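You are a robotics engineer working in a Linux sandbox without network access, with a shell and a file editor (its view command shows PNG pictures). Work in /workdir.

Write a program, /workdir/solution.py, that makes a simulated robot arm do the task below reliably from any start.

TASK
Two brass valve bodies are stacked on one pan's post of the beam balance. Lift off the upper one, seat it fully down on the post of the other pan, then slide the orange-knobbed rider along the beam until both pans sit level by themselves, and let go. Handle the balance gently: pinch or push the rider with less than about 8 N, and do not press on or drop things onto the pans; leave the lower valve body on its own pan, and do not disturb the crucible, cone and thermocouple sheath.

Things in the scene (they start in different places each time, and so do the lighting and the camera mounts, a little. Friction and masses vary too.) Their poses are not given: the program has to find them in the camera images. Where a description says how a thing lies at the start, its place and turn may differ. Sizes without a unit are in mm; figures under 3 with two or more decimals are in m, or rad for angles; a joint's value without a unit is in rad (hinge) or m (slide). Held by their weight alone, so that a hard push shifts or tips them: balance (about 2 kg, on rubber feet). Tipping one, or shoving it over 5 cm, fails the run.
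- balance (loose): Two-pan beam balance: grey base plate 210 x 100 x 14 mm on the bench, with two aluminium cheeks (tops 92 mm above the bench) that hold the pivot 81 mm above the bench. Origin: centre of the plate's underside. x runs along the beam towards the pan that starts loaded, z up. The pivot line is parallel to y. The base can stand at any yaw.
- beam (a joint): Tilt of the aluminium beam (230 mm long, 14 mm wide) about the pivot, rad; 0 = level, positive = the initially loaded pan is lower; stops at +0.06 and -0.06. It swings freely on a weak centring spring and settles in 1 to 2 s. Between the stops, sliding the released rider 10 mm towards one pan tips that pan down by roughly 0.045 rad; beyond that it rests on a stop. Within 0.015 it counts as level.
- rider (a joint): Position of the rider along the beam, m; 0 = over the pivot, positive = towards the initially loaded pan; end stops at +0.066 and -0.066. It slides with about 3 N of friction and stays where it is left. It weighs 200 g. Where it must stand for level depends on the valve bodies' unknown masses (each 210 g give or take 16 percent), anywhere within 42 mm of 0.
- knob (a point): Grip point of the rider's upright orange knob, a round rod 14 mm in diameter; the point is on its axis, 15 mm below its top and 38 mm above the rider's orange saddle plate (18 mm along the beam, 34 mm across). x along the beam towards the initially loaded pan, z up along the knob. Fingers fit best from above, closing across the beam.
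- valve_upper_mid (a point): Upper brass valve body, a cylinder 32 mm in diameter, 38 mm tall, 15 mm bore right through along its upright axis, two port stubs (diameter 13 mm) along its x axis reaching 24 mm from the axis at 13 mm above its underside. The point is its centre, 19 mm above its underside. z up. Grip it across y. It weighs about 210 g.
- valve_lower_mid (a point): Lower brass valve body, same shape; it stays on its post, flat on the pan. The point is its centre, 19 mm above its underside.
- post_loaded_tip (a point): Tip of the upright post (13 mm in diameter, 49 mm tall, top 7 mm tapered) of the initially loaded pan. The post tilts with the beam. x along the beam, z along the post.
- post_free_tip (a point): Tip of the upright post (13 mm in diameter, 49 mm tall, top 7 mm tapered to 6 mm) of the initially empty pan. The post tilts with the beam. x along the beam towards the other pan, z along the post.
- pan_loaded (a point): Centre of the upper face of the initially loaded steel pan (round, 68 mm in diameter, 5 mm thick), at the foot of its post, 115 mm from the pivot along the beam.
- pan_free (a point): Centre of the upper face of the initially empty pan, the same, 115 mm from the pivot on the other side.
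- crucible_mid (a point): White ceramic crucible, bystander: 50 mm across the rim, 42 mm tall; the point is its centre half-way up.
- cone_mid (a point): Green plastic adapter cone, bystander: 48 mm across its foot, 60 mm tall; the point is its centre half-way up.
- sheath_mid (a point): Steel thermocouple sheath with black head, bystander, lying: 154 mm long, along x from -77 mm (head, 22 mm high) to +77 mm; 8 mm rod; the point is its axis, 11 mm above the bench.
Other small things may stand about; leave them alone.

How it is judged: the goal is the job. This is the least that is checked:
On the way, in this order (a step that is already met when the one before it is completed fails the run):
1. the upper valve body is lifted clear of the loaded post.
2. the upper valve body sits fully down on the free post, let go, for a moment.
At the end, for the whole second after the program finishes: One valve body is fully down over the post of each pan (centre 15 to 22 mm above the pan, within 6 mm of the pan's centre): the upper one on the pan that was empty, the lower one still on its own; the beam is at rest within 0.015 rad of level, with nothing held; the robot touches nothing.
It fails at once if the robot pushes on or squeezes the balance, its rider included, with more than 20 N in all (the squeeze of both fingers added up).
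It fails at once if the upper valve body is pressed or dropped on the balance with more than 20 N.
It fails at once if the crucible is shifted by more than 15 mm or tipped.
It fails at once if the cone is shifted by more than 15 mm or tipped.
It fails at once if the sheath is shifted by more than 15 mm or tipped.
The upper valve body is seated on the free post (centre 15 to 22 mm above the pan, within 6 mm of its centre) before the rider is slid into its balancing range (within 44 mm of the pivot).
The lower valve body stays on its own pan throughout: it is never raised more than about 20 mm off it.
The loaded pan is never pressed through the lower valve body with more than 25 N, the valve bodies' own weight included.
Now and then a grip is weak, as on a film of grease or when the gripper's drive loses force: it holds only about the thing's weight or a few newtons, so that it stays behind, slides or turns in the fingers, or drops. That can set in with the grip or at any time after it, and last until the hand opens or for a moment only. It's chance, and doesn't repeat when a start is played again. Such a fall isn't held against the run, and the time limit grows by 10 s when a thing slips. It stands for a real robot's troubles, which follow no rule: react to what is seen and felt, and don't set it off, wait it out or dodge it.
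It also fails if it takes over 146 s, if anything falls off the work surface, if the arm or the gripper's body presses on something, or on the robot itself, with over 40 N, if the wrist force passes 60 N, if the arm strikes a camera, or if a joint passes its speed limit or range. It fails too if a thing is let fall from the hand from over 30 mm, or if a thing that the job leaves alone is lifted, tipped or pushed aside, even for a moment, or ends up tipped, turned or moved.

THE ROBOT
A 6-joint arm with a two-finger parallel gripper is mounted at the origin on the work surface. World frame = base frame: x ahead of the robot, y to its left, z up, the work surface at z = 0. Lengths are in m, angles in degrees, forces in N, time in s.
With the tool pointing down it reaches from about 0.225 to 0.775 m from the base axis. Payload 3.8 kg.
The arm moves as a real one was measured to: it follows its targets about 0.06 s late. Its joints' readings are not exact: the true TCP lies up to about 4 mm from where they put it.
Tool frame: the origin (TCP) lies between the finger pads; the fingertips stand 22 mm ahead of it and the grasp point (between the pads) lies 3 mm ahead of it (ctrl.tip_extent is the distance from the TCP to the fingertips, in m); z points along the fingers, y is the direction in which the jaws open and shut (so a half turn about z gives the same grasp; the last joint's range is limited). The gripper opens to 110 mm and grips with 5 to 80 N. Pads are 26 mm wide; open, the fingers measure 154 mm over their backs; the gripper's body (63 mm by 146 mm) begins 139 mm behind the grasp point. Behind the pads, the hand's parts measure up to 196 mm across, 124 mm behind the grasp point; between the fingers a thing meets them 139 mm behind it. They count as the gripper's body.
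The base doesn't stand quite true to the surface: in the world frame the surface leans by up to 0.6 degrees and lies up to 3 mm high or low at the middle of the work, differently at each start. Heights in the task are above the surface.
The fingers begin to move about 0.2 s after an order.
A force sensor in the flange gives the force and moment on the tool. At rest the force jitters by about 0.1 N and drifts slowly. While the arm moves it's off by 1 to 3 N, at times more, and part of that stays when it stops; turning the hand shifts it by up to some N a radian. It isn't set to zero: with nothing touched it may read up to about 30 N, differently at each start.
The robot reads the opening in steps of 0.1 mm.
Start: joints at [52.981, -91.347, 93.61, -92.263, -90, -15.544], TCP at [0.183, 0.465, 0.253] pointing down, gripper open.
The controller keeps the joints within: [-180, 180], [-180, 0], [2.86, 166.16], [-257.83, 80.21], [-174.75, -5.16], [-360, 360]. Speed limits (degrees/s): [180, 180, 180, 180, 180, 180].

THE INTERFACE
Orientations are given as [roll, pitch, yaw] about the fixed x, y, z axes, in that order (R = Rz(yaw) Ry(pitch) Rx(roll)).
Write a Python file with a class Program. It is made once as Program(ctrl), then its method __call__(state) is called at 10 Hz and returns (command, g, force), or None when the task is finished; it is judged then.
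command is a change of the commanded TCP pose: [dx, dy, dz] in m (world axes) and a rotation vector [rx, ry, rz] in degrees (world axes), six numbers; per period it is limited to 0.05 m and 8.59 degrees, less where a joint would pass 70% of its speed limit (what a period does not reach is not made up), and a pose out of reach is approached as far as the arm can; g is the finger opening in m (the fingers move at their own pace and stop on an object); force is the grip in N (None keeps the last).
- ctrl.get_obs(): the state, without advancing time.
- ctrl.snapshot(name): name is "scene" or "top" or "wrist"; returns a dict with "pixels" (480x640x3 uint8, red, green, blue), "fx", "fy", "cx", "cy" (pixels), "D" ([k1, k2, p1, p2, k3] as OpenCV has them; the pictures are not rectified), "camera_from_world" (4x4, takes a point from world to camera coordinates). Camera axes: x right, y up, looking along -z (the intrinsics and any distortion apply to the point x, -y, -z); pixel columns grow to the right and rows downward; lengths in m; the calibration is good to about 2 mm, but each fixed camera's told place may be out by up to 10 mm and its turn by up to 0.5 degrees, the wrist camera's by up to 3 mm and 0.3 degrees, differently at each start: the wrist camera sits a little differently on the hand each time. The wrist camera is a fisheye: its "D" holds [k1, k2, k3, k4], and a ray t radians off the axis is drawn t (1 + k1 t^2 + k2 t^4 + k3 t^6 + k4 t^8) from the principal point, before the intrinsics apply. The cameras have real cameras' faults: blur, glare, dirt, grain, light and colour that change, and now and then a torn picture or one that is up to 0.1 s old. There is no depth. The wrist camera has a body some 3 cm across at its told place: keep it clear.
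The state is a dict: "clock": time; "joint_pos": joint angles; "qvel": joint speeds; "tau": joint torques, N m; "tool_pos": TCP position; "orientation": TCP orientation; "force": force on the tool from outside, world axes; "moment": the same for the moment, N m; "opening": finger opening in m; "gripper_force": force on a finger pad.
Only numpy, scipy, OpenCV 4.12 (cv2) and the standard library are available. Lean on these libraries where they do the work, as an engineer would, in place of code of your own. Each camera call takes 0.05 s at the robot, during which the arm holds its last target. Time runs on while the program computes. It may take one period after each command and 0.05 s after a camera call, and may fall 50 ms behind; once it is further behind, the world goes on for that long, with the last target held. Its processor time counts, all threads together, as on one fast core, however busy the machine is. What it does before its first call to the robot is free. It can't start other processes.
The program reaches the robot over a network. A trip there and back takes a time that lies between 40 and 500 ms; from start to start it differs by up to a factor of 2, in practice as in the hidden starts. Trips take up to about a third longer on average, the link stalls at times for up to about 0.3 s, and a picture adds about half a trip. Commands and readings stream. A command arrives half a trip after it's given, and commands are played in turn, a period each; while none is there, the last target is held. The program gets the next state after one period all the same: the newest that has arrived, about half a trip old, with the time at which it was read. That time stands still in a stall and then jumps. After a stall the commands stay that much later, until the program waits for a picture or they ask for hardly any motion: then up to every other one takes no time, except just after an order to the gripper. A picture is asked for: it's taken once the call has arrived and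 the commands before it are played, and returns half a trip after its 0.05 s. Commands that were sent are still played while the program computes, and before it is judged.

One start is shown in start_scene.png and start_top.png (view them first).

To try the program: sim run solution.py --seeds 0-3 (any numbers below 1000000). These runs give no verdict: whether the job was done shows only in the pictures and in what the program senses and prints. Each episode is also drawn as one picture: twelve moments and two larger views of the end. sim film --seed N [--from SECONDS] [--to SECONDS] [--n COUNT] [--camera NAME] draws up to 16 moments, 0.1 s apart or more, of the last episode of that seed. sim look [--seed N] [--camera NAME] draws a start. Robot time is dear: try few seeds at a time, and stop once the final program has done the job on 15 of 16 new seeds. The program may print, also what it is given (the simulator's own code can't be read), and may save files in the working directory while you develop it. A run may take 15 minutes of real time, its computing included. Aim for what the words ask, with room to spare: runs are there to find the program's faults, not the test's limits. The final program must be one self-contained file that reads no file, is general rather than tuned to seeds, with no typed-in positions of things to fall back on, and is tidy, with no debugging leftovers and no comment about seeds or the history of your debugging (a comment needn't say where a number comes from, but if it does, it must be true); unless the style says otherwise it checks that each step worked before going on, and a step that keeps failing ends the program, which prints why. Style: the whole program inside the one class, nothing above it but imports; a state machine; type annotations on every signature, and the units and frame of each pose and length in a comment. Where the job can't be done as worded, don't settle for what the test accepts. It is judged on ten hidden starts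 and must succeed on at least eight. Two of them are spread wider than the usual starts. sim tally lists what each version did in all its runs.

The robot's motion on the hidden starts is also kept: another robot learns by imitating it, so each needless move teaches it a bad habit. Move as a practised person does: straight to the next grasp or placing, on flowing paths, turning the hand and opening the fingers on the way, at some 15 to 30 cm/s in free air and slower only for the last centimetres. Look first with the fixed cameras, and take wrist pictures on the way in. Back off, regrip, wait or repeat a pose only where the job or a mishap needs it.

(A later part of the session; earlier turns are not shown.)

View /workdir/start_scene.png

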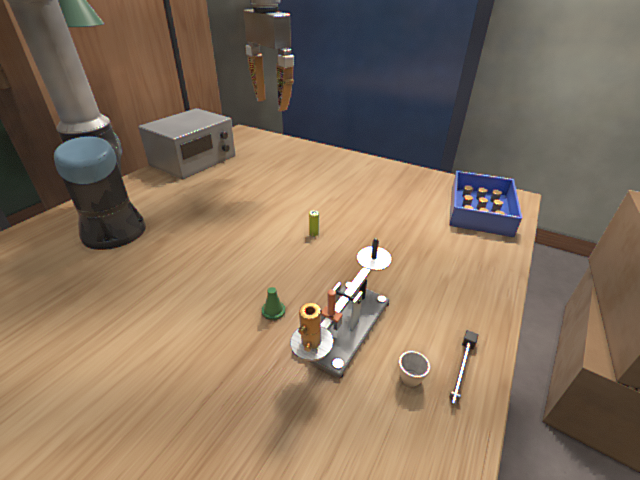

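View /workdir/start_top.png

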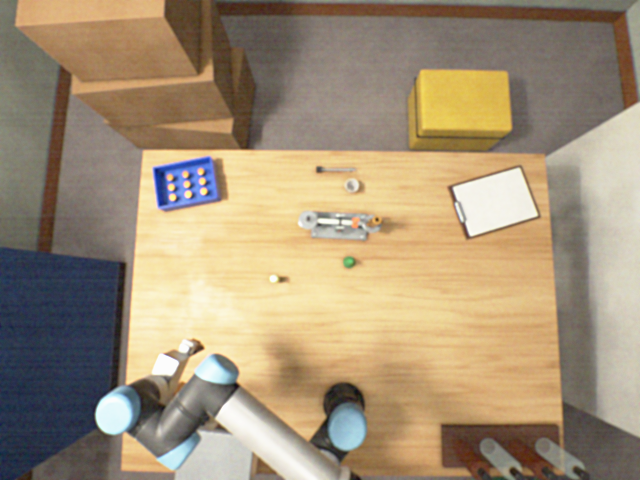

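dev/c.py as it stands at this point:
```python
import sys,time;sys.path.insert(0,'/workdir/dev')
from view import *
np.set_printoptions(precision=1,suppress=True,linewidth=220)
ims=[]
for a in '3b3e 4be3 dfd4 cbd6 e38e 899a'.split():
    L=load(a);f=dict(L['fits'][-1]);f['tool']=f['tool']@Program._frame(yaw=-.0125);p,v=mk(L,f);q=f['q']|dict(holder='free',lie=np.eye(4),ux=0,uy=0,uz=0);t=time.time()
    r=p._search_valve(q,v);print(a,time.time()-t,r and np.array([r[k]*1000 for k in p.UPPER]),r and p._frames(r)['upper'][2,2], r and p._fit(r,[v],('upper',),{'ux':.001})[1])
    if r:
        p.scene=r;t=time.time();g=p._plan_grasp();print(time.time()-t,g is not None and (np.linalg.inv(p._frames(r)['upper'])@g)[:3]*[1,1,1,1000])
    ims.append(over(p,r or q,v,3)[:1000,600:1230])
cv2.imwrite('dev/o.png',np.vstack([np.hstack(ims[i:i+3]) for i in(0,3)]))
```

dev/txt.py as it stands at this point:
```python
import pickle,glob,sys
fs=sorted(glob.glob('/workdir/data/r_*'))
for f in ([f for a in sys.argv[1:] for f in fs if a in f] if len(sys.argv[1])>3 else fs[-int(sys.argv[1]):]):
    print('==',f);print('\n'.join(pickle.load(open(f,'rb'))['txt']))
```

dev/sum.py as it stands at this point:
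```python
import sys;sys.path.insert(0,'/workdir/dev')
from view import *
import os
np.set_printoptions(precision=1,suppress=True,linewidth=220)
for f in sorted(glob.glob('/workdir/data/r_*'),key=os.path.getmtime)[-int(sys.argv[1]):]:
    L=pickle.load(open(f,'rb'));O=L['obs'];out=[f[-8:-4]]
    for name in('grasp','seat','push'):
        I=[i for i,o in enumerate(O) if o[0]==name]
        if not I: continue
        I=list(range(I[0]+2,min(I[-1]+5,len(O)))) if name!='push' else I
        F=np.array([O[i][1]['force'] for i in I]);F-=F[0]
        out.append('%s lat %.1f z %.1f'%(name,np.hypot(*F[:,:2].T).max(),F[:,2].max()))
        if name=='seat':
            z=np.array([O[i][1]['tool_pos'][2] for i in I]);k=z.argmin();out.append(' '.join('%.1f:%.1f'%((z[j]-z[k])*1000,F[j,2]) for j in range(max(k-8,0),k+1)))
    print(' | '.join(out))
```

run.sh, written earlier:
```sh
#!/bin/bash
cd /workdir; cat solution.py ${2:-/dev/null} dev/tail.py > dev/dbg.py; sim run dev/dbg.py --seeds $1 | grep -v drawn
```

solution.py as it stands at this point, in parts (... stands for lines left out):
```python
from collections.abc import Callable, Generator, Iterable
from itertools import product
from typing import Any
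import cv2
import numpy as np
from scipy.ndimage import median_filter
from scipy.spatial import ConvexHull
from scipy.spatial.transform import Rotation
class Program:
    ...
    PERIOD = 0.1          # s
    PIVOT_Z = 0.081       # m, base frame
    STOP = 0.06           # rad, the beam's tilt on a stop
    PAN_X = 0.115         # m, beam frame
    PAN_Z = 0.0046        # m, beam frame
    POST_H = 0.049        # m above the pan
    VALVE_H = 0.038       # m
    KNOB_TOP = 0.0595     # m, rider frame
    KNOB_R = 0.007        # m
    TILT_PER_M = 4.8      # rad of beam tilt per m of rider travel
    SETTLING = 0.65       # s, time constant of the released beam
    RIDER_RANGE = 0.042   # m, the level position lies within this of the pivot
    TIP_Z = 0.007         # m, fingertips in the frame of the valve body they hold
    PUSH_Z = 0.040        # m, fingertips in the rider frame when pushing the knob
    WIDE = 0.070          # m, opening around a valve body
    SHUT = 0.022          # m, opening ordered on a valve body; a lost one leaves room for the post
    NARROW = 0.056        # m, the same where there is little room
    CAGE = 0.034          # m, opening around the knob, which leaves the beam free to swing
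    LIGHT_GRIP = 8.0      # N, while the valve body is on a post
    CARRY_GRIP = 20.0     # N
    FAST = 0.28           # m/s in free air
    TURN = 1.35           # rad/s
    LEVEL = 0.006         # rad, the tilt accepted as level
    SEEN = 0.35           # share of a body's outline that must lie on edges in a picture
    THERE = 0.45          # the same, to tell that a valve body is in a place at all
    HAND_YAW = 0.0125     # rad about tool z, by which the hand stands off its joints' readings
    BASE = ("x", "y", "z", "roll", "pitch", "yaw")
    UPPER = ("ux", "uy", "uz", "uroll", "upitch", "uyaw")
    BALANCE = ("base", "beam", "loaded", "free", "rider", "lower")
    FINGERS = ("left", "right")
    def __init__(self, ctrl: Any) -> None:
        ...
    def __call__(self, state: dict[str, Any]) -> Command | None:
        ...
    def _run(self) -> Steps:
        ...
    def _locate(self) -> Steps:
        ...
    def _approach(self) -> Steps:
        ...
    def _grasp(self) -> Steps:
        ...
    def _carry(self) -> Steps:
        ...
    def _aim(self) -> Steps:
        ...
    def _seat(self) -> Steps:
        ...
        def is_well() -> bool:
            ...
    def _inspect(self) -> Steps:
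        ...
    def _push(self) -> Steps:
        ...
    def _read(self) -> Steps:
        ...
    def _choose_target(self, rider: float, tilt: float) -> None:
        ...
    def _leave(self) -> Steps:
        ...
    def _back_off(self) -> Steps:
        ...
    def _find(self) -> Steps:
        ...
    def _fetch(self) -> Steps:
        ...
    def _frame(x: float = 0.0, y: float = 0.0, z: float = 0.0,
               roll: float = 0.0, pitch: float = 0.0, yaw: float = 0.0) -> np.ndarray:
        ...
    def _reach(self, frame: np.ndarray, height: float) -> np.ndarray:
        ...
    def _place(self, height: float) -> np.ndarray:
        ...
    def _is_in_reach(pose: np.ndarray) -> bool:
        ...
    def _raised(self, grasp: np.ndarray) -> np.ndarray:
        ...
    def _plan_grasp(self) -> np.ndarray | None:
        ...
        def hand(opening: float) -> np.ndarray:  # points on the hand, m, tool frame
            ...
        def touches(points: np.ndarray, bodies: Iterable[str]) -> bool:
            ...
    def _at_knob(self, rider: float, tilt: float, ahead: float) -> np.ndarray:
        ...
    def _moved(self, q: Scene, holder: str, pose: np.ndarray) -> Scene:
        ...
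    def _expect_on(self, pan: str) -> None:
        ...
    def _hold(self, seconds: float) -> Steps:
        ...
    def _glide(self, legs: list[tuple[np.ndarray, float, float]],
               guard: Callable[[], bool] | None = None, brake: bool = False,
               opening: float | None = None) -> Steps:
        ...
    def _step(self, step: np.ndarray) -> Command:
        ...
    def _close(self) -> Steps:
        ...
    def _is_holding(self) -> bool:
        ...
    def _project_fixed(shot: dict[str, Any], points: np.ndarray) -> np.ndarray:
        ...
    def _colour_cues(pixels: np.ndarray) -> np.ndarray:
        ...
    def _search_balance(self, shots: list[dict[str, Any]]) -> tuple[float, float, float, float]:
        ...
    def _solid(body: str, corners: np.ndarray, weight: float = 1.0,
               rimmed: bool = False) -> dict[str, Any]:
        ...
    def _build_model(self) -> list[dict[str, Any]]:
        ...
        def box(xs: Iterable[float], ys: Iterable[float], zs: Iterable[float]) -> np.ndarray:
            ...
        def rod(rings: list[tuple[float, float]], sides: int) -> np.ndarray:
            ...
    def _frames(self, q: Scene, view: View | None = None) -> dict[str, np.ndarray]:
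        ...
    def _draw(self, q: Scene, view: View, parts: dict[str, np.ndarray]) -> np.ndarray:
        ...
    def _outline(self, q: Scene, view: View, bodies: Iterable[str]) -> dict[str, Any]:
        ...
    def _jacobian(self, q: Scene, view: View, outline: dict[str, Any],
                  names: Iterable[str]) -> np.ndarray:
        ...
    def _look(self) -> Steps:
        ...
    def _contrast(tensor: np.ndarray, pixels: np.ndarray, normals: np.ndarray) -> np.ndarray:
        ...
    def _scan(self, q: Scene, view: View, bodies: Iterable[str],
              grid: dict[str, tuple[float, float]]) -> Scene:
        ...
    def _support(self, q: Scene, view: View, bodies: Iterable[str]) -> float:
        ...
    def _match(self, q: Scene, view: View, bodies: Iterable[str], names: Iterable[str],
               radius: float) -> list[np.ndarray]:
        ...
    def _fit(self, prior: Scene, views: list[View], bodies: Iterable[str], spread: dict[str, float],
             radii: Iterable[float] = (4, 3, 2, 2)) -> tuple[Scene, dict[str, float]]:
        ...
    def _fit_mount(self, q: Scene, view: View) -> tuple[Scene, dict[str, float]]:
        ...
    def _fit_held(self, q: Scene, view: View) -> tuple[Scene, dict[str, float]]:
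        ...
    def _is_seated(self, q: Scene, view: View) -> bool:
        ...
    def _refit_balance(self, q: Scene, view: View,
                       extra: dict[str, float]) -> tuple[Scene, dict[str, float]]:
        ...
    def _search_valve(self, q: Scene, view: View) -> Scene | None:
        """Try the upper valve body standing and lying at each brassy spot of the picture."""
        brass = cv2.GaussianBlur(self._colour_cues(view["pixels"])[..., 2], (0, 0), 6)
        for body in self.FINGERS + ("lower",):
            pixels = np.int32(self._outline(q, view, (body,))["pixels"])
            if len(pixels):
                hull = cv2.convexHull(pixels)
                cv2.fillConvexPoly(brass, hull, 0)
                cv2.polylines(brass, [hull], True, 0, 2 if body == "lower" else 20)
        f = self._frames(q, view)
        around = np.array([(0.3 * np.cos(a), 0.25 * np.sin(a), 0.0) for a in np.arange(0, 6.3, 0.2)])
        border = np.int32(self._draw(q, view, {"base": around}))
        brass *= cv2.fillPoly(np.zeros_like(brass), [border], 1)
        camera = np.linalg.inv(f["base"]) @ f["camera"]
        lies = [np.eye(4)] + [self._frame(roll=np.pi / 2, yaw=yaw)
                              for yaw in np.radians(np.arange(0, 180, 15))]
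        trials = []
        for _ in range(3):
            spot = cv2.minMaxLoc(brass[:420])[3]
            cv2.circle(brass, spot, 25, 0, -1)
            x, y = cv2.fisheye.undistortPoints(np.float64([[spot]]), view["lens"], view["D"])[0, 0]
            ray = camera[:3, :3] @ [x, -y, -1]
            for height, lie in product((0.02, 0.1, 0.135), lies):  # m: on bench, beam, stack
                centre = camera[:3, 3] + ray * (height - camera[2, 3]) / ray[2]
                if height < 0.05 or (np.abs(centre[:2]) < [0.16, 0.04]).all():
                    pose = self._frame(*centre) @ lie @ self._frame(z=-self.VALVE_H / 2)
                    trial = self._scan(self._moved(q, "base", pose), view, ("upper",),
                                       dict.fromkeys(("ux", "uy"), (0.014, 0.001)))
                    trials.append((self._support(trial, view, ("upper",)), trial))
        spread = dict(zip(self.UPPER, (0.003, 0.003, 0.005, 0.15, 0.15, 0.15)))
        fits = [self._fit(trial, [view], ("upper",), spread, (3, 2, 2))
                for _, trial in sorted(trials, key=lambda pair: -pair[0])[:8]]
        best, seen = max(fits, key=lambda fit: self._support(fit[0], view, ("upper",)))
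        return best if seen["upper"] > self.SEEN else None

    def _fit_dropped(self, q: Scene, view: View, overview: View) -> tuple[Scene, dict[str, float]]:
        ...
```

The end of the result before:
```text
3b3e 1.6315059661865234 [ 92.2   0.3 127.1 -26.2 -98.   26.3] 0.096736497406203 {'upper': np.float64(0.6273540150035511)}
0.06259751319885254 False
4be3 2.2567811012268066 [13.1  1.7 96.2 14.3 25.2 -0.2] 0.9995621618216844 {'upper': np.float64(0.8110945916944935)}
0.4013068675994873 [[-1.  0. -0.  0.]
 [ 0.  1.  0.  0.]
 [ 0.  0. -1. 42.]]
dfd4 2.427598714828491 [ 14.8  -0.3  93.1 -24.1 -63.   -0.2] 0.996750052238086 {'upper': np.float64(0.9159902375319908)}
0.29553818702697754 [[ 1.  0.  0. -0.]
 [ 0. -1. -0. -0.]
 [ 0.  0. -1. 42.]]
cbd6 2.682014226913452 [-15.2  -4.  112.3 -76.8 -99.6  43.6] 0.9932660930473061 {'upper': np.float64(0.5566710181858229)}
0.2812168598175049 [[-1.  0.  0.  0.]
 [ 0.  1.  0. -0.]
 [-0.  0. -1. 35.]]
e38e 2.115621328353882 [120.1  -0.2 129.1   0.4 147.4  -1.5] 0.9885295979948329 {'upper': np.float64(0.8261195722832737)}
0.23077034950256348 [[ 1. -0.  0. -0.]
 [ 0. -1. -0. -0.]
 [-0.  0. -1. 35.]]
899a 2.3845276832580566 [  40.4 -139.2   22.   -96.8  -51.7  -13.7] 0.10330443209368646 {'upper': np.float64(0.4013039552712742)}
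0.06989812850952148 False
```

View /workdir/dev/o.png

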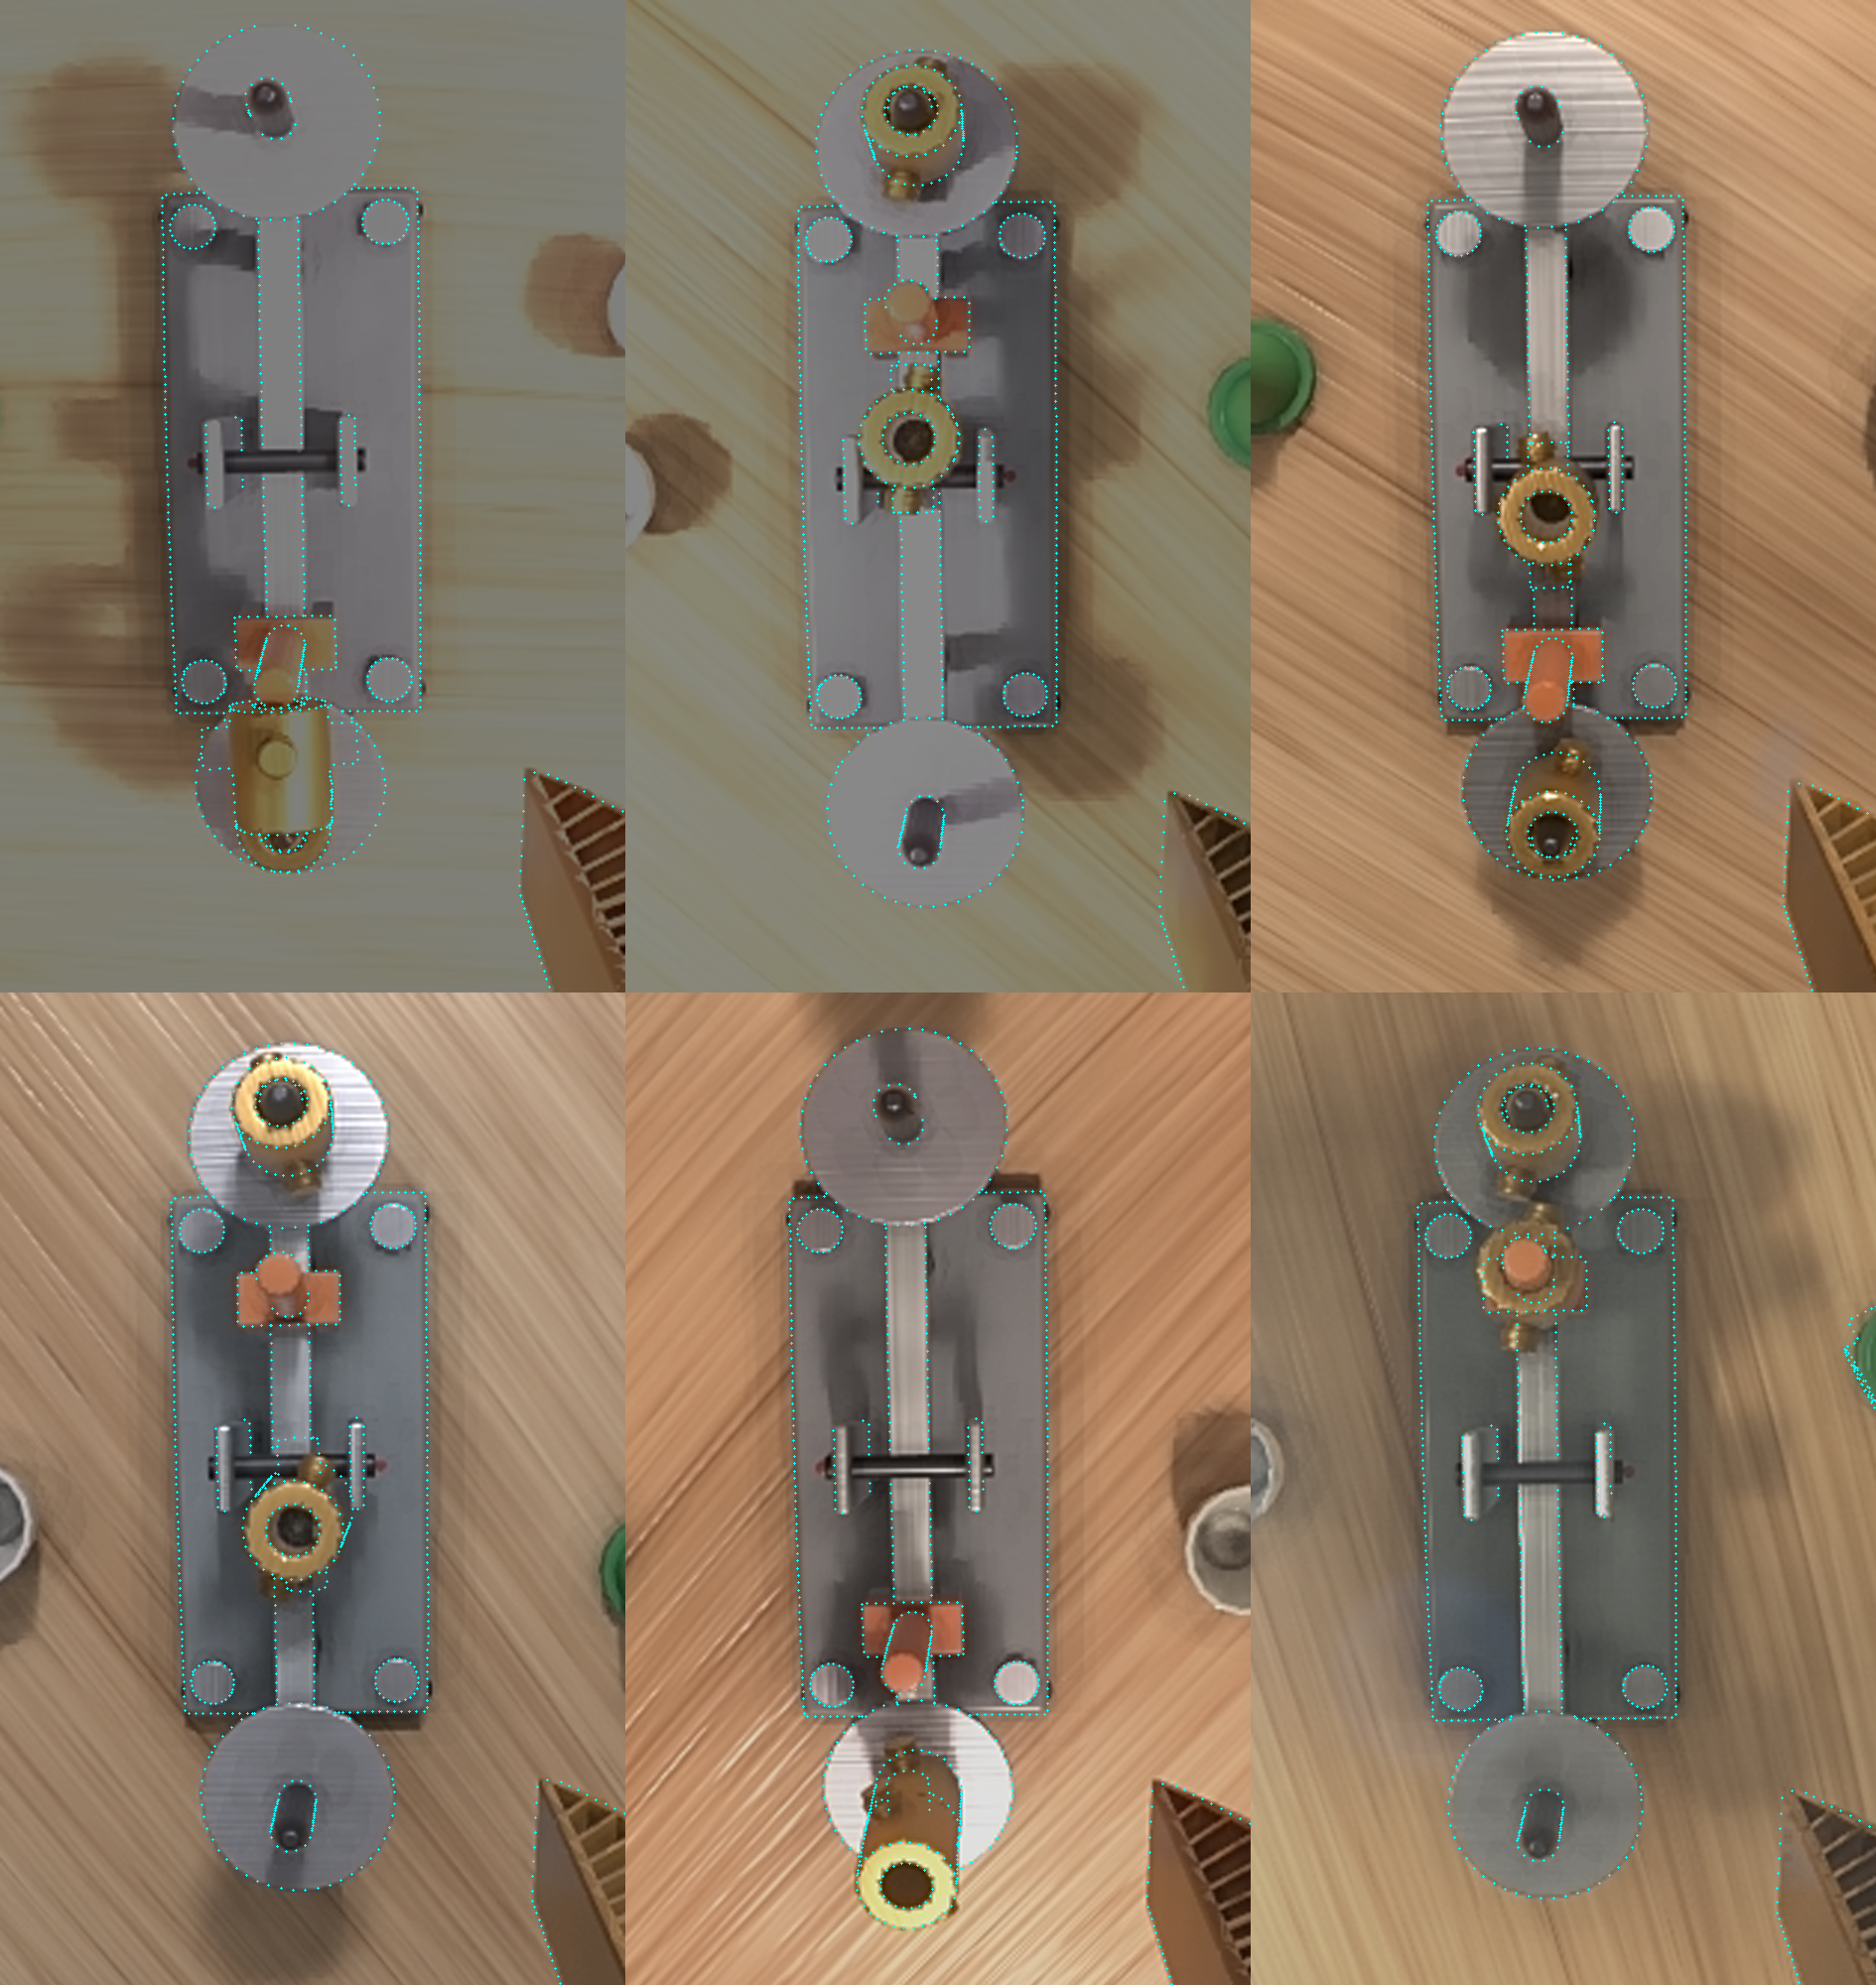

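```bash
cd /workdir; python3 - <<'E'
s=open('solution.py').read()
a='''        brass = cv2.GaussianBlur(self._colour_cues(view["pixels"])[..., 2], (0, 0), 6)
'''
assert a in s
s=s.replace(a,'''        is_warm = view["pixels"][..., 0] > view["pixels"][..., 1]
        brass = cv2.GaussianBlur(self._colour_cues(view["pixels"])[..., 2] * is_warm, (0, 0), 6)
''')
open('solution.py','w').write(s)
E
python3 dev/c.py | grep 899a; . dev/mk.sh; mkinj 8 6 3; dev/run.sh 27-30 dev/inj.py; python3 dev/txt.py 4 | cut -c1-200 | grep -v "tilt=.*low.*upp\|^   .* ux=.*uroll"; python3 dev/sum.py 4
```

```text
899a 2.294140577316284 [ 65.8  -0.9  99.1 -68.8  19.1  -0.3] 0.9973661067201873 {'upper': np.float64(0.5910130550986842)}
seed 27: ran (46.7 s, 2.23 s of it while the program computed)
  peaks (forces smoothed over 0.04 s; joint_speed as a share of its limit): {'wrist_N': 4.78, 'joint_speed': 0.35}
  printed:
    inject at 9
    done: the valve body is moved and the beam is level
    data/r_219387_ac38.pkl locate approach grasp carry approach find fetch carry aim seat inspect push read push read push read push read leave | tilt 0.0036 
seed 28: ran (44.29 s, 2.58 s of it while the program computed)
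  peaks (forces smoothed over 0.04 s; joint_speed as a share of its limit): {'wrist_N': 4.52, 'joint_speed': 0.39}
  printed:
    inject at 10
    done: the valve body is moved and the beam is level
    data/r_219387_adb1.pkl locate approach grasp carry aim find fetch find fetch carry aim seat inspect push read push read leave | tilt 0.0043 
seed 29: ran (37.62 s, 2.78 s of it while the program computed)
  peaks (forces smoothed over 0.04 s; joint_speed as a share of its limit): {'wrist_N': 4.2, 'joint_speed': 0.41}
  printed:
    inject at 8
    stopped: the dropped valve body lies where the fingers cannot grip it
    data/r_219387_cb10.pkl locate approach grasp carry aim find fetch carry aim aim seat inspect find fetch | tilt 0.0566 
seed 30: ran (20.12 s, 2.46 s of it while the program computed)
  peaks (forces smoothed over 0.04 s; joint_speed as a share of its limit): {'wrist_N': 4.35, 'joint_speed': 0.21}
  printed:
    inject at 12
    stopped: the dropped valve body lies where the fingers cannot grip it
    data/r_219387_0d23.pkl locate approach grasp carry aim find find fetch | tilt 0.0593 
4 run
== /workdir/data/r_219387_0d23.pkl
0.0 LOCATE op 110.6 gf 0.0 
0.0 APPROACH op 110.6 gf 0.0 
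   4.8 mx=-1.6 my=0.3 mz=-0.7 | lef 0.67 rig 0.69
   4.8 x=521.8 y=-20.6 z=-4.5 roll=-6.2 pitch=5.3 yaw=576.8 | bas 0.70 bea 0.79 loa 0.78 fre 0.54 rid 0.28 low 0.57 upp 0.68
   4.8 x=522.0 y=-20.5 z=-4.2 roll=-4.7 pitch=3.2 yaw=577.0 rider=62.4 lx=0.6 ly=-0.3 ux=0.5 uy=0.1 uyaw=83.8 | bas 0.68 bea 0.80 loa 0.79 fre 0.39 rid 0.77 low 0.48 upp 0.66 stu 0.46
4.8 GRASP op 70.0 gf 0.0 
7.1 CARRY op 29.9 gf 8.0 
9.0 AIM op 32.3 gf 0.0 
10.4 FIND op 22.1 gf 0.0 
   12.3 ux=1.2 uy=-1.2 uz=-1.4 | upp 0.26
   12.3 ux=0.1 uy=-0.2 uz=37.8 | upp 0.30
12.3 FIND op 110.0 gf 0.0 
   14.9 ux=-0.6 uy=-1.0 uz=-0.4 | upp 0.14
   14.9 ux=0.7 uy=-0.7 uz=38.2 | upp 0.29
14.9 FETCH op 110.0 gf 0.0 
   17.6 x=522.2 y=-20.4 z=-3.5 roll=-3.4 pitch=-0.8 yaw=577.5 | bas 0.68 bea 0.83 loa 0.77 fre 0.48 rid 0.64 low 0.51
END stopped: the dropped valve body lies where the fingers cannot grip it 16.9
== /workdir/data/r_219387_ac38.pkl
0.0 LOCATE op 110.6 gf 0.0 
0.0 APPROACH op 110.6 gf 0.0 
   4.3 mx=-0.0 my=2.0 mz=-1.2 | lef 0.62 rig 0.77
   4.3 x=538.2 y=58.1 z=0.5 roll=6.9 pitch=4.1 yaw=5191.7 | bas 0.64 bea 0.76 loa 0.75 fre 0.00 rid 0.21 low 0.67 upp 0.72
   4.3 x=538.2 y=58.0 z=0.4 roll=7.2 pitch=3.5 yaw=5191.7 rider=62.0 lx=-0.2 ly=-0.0 ux=0.2 uy=-0.0 uyaw=-270.3 | bas 0.65 bea 0.80 loa 0.74 fre 0.00 rid 0.76 low 0.68 upp 0.74 stu 0.36
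4.3 GRASP op 70.0 gf 0.0 
6.6 CARRY op 29.9 gf 8.0 
9.1 APPROACH op 22.1 gf 0.0 
   11.1 mx=-0.0 my=2.0 mz=-1.2 | lef 0.62 rig 0.75
   11.1 x=538.3 y=57.7 z=0.0 roll=5.8 pitch=4.6 yaw=5191.7 | bas 0.65 bea 0.59 loa 0.77 fre 0.66 rid 0.74 low 0.65 upp 0.32
   11.1 x=538.3 y=57.7 z=-0.0 roll=5.9 pitch=4.3 yaw=5191.5 rider=62.0 lx=-0.0 ly=-0.0 ux=-0.1 uy=0.2 uyaw=-524.5 | bas 0.65 bea 0.58 loa 0.77 fre 0.66 rid 0.72 low 0.68 upp 0.29 stu 0.22
11.1 FIND op 70.0 gf 0.0 
   13.0 ux=1.5 uy=0.2 uz=-2.3 | upp 0.08
   13.0 ux=0.2 uy=0.1 uz=38.4 | upp 0.38
13.0 FETCH op 110.0 gf 0.0 
   15.3 x=538.6 y=58.2 z=-0.2 roll=5.1 pitch=3.5 yaw=5191.6 | bas 0.66 bea 0.74 loa 0.71 fre 0.80 rid 0.79 low 0.81
17.8 CARRY op 29.7 gf 8.0 
19.6 AIM op 29.1 gf 20.0 
   20.4 x=538.9 y=58.1 z=0.8 roll=6.7 pitch=3.7 yaw=5190.8 | bas 0.71 bea 0.37 loa 0.00 fre 0.76 rid 0.47 low 0.00
   20.4 uy=0.4 upitch=-3.9 uz=-16.4 | upp 0.62 stu 0.14
   20.4 uy=0.4 upitch=-6.5 ux=-0.0 uz=-16.2 | upp 0.62 stu 0.15
20.4 SEAT op 29.7 gf 8.0 
23.0 INSPECT op 29.7 gf 8.0 
   25.8 x=537.9 y=56.7 z=-0.9 roll=3.6 pitch=3.5 yaw=5192.2 rider=61.8 | bas 0.69 bea 0.84 loa 0.78 fre 0.75 rid 0.60 low 0.73 upp 0.71
   25.8 ux=0.5 uy=0.1 uz=-0.3 | upp 0.79
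25.8 PUSH op 34.0 gf 0.0 target 0.0
30.1 READ op 34.0 gf 0.0 
31.5 PUSH op 34.0 gf 0.0 target 24.6
34.2 READ op 34.0 gf 0.0 
35.5 PUSH op 34.0 gf 0.0 target 18.6
37.5 READ op 34.0 gf 0.0 
40.2 PUSH op 34.0 gf 0.0 target 18.0
42.4 READ op 34.0 gf 0.0 
44.4 LEAVE op 34.0 gf 0.0 
END done: the valve body is moved and the beam is level 45.0
== /workdir/data/r_219387_adb1.pkl
0.0 LOCATE op 110.6 gf 0.0 
0.0 APPROACH op 110.6 gf 0.0 
   4.7 mx=1.3 my=-1.1 mz=0.7 | lef 0.45 rig 0.60
   4.7 x=597.6 y=1.5 z=-0.5 roll=0.3 pitch=10.9 yaw=3382.1 | bas 0.54 bea 0.85 loa 0.71 fre 0.00 rid 0.23 low 0.27 upp 0.57
   4.7 x=597.6 y=1.7 z=-0.8 roll=-2.2 pitch=7.2 yaw=3383.4 rider=61.4 lx=-0.3 ly=-0.9 ux=0.8 uy=-0.5 uyaw=209.7 | bas 0.54 bea 0.89 loa 0.75 fre 0.00 rid 0.85 low 0.39 upp 0.60 stu 0.39
4.7 GRASP op 70.0 gf 0.0 
7.0 CARRY op 29.9 gf 8.0 
8.9 AIM op 33.5 gf 0.0 
10.3 FIND op 22.1 gf 0.0 
   12.5 ux=1.9 uy=0.4 uz=-2.4 | upp 0.11
   12.5 ux=0.0 uy=-0.5 uz=37.7 | upp 0.30
12.5 FETCH op 110.0 gf 0.0 
   14.9 x=597.7 y=1.5 z=-2.1 roll=3.1 pitch=4.5 yaw=3387.2 | bas 0.48 bea 0.46 loa 0.55 fre 0.66 rid 0.53 low 0.68
14.9 FIND op 70.0 gf 0.0 
   17.4 x=597.8 y=1.0 z=-1.5 roll=0.3 pitch=7.0 yaw=3385.9 tilt=53.9 rider=61.1 | bas 0.60 bea 0.63 loa 0.70 fre 0.71 rid 0.64 low 0.48
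   17.4 ux=1.0 uy=-0.6 uz=-1.0 | upp 0.15
   17.4 ux=0.2 uy=0.4 uz=38.0 | upp 0.19
17.4 FETCH op 110.0 gf 0.0 
   19.8 x=597.7 y=1.6 z=-1.3 roll=1.3 pitch=2.4 yaw=3385.1 | bas 0.59 bea 0.69 loa 0.44 fre 0.72 rid 0.72 low 0.31
22.6 CARRY op 29.8 gf 8.0 
24.5 AIM op 29.1 gf 20.0 
   25.4 x=597.6 y=1.5 z=-2.1 roll=6.0 pitch=2.3 yaw=3385.5 | bas 0.36 bea 0.34 loa 0.00 fre 0.57 rid 0.65 low 0.00
   25.4 uy=0.5 upitch=0.0 uz=-14.5 | upp 0.34 stu 0.08
   25.4 uy=0.4 upitch=-11.6 ux=1.1 uz=-16.1 | upp 0.43 stu 0.38
25.4 SEAT op 29.8 gf 8.0 
28.1 INSPECT op 29.8 gf 8.0 
   31.1 x=596.4 y=1.4 z=-1.7 roll=3.0 pitch=4.1 yaw=3385.1 rider=61.1 | bas 0.54 bea 0.87 loa 0.60 fre 0.77 rid 0.65 low 0.43 upp 0.80
   31.1 ux=-0.4 uy=-0.2 uz=-0.7 | upp 0.82
31.1 PUSH op 34.0 gf 0.0 target 0.0
35.3 READ op 34.0 gf 0.0 
37.0 PUSH op 34.0 gf 0.0 target 9.6
39.2 READ op 34.0 gf 0.0 
41.8 LEAVE op 34.0 gf 0.0 
END done: the valve body is moved and the beam is level 42.5
== /workdir/data/r_219387_cb10.pkl
0.0 LOCATE op 110.6 gf 0.0 
0.0 APPROACH op 110.6 gf 0.0 
   5.5 mx=-2.3 my=0.5 mz=1.7 | lef 0.44 rig 0.59
   5.5 x=472.3 y=-55.1 z=-0.0 roll=-7.8 pitch=-4.7 yaw=4833.3 | bas 0.70 bea 0.81 loa 0.68 fre 0.00 rid 0.27 low 0.52 upp 0.63
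   5.5 x=472.3 y=-55.3 z=-0.1 roll=-7.9 pitch=-9.0 yaw=4833.9 rider=63.7 lx=-0.5 ly=-0.0 ux=0.5 uy=-0.1 uyaw=48.5 | bas 0.70 bea 0.85 loa 0.69 fre 0.00 rid 0.78 low 0.55 upp 0.62 stu 0.37
5.5 GRASP op 70.0 gf 0.0 
7.9 CARRY op 29.9 gf 8.0 
9.8 AIM op 23.2 gf 0.0 
11.3 FIND op 22.1 gf 0.0 
   13.6 ux=0.2 uy=-1.5 uz=-2.1 | upp 0.14
   13.6 ux=0.1 uy=-0.1 uz=38.4 | upp 0.27
13.6 FETCH op 110.0 gf 0.0 
   15.9 x=472.9 y=-55.4 z=0.3 roll=-7.4 pitch=-13.8 yaw=4833.7 | bas 0.79 bea 0.89 loa 0.66 fre 0.76 rid 0.85 low 0.39
19.4 CARRY op 29.7 gf 7.9 
21.6 AIM op 28.9 gf 19.8 
   22.6 x=474.8 y=-53.6 z=1.8 roll=-4.7 pitch=-10.0 yaw=4832.9 | bas 0.74 bea 0.65 loa 0.32 fre 0.53 rid 0.36 low 0.13
   22.6 uy=1.1 upitch=2.2 uz=4.3 | upp 0.27 stu 0.15
   22.6 uy=-0.4 upitch=615.4 ux=-7.9 uz=1.0 | upp 0.26 stu 0.07
22.6 AIM op 29.4 gf 7.9 
   23.6 x=474.8 y=-53.6 z=1.7 roll=-4.6 pitch=-9.0 yaw=4833.1 | bas 0.75 bea 0.72 loa 0.38 fre 0.57 rid 0.31 low 0.15
   23.6 uy=1.0 upitch=-2.1 uz=2.0 | upp 0.34 stu 0.14
   23.6 uy=-0.1 upitch=290.6 ux=7.7 uz=-10.9 | upp 0.57 stu 0.22
23.6 SEAT op 29.4 gf 7.9 
26.9 INSPECT op 29.4 gf 9.7 
   30.5 x=473.6 y=-56.0 z=0.5 roll=-6.6 pitch=-6.4 yaw=4832.7 rider=61.5 | bas 0.68 bea 0.87 loa 0.61 fre 0.88 rid 0.71 low 0.51 upp 0.15
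   30.5 ux=-0.0 uy=-0.1 uz=-0.3 | upp 0.13
30.5 FIND op 34.0 gf 0.0 
   33.2 ux=-0.8 uy=1.1 uz=-0.9 | upp 0.17
   33.2 ux=0.0 uy=0.4 uz=38.4 | upp 0.29
33.2 FETCH op 110.0 gf 0.0 
   35.4 x=472.6 y=-55.5 z=0.3 roll=-9.4 pitch=-5.5 yaw=4832.9 | bas 0.75 bea 0.85 loa 0.70 fre 0.00 rid 0.64 low 0.53
END stopped: the dropped valve body lies where the fingers cannot grip it 34.6
0d23 | grasp lat 1.3 z 1.7
adb1 | grasp lat 1.9 z 0.9 | seat lat 1.8 z 4.7 | 18.1:0.5 13.0:0.4 10.4:0.2 6.8:0.5 3.4:0.5 0.9:4.7 0.1:4.2 0.0:4.6 0.0:4.3 | push lat 4.2 z 1.9
ac38 | grasp lat 2.2 z 0.9 | seat lat 1.9 z 3.1 | 20.8:0.7 17.3:0.2 13.2:-0.1 10.1:0.1 5.9:0.3 2.8:-0.4 2.2:-0.2 0.1:2.7 0.0:3.1 | push lat 5.4 z 4.8
cb10 | grasp lat 1.1 z 1.7 | seat lat 1.3 z 3.6 | 21.7:0.6 17.9:0.0 15.4:-0.3 11.6:0.7 6.0:-0.4 3.4:3.6 1.3:3.1 0.4:3.0 0.0:3.3
```

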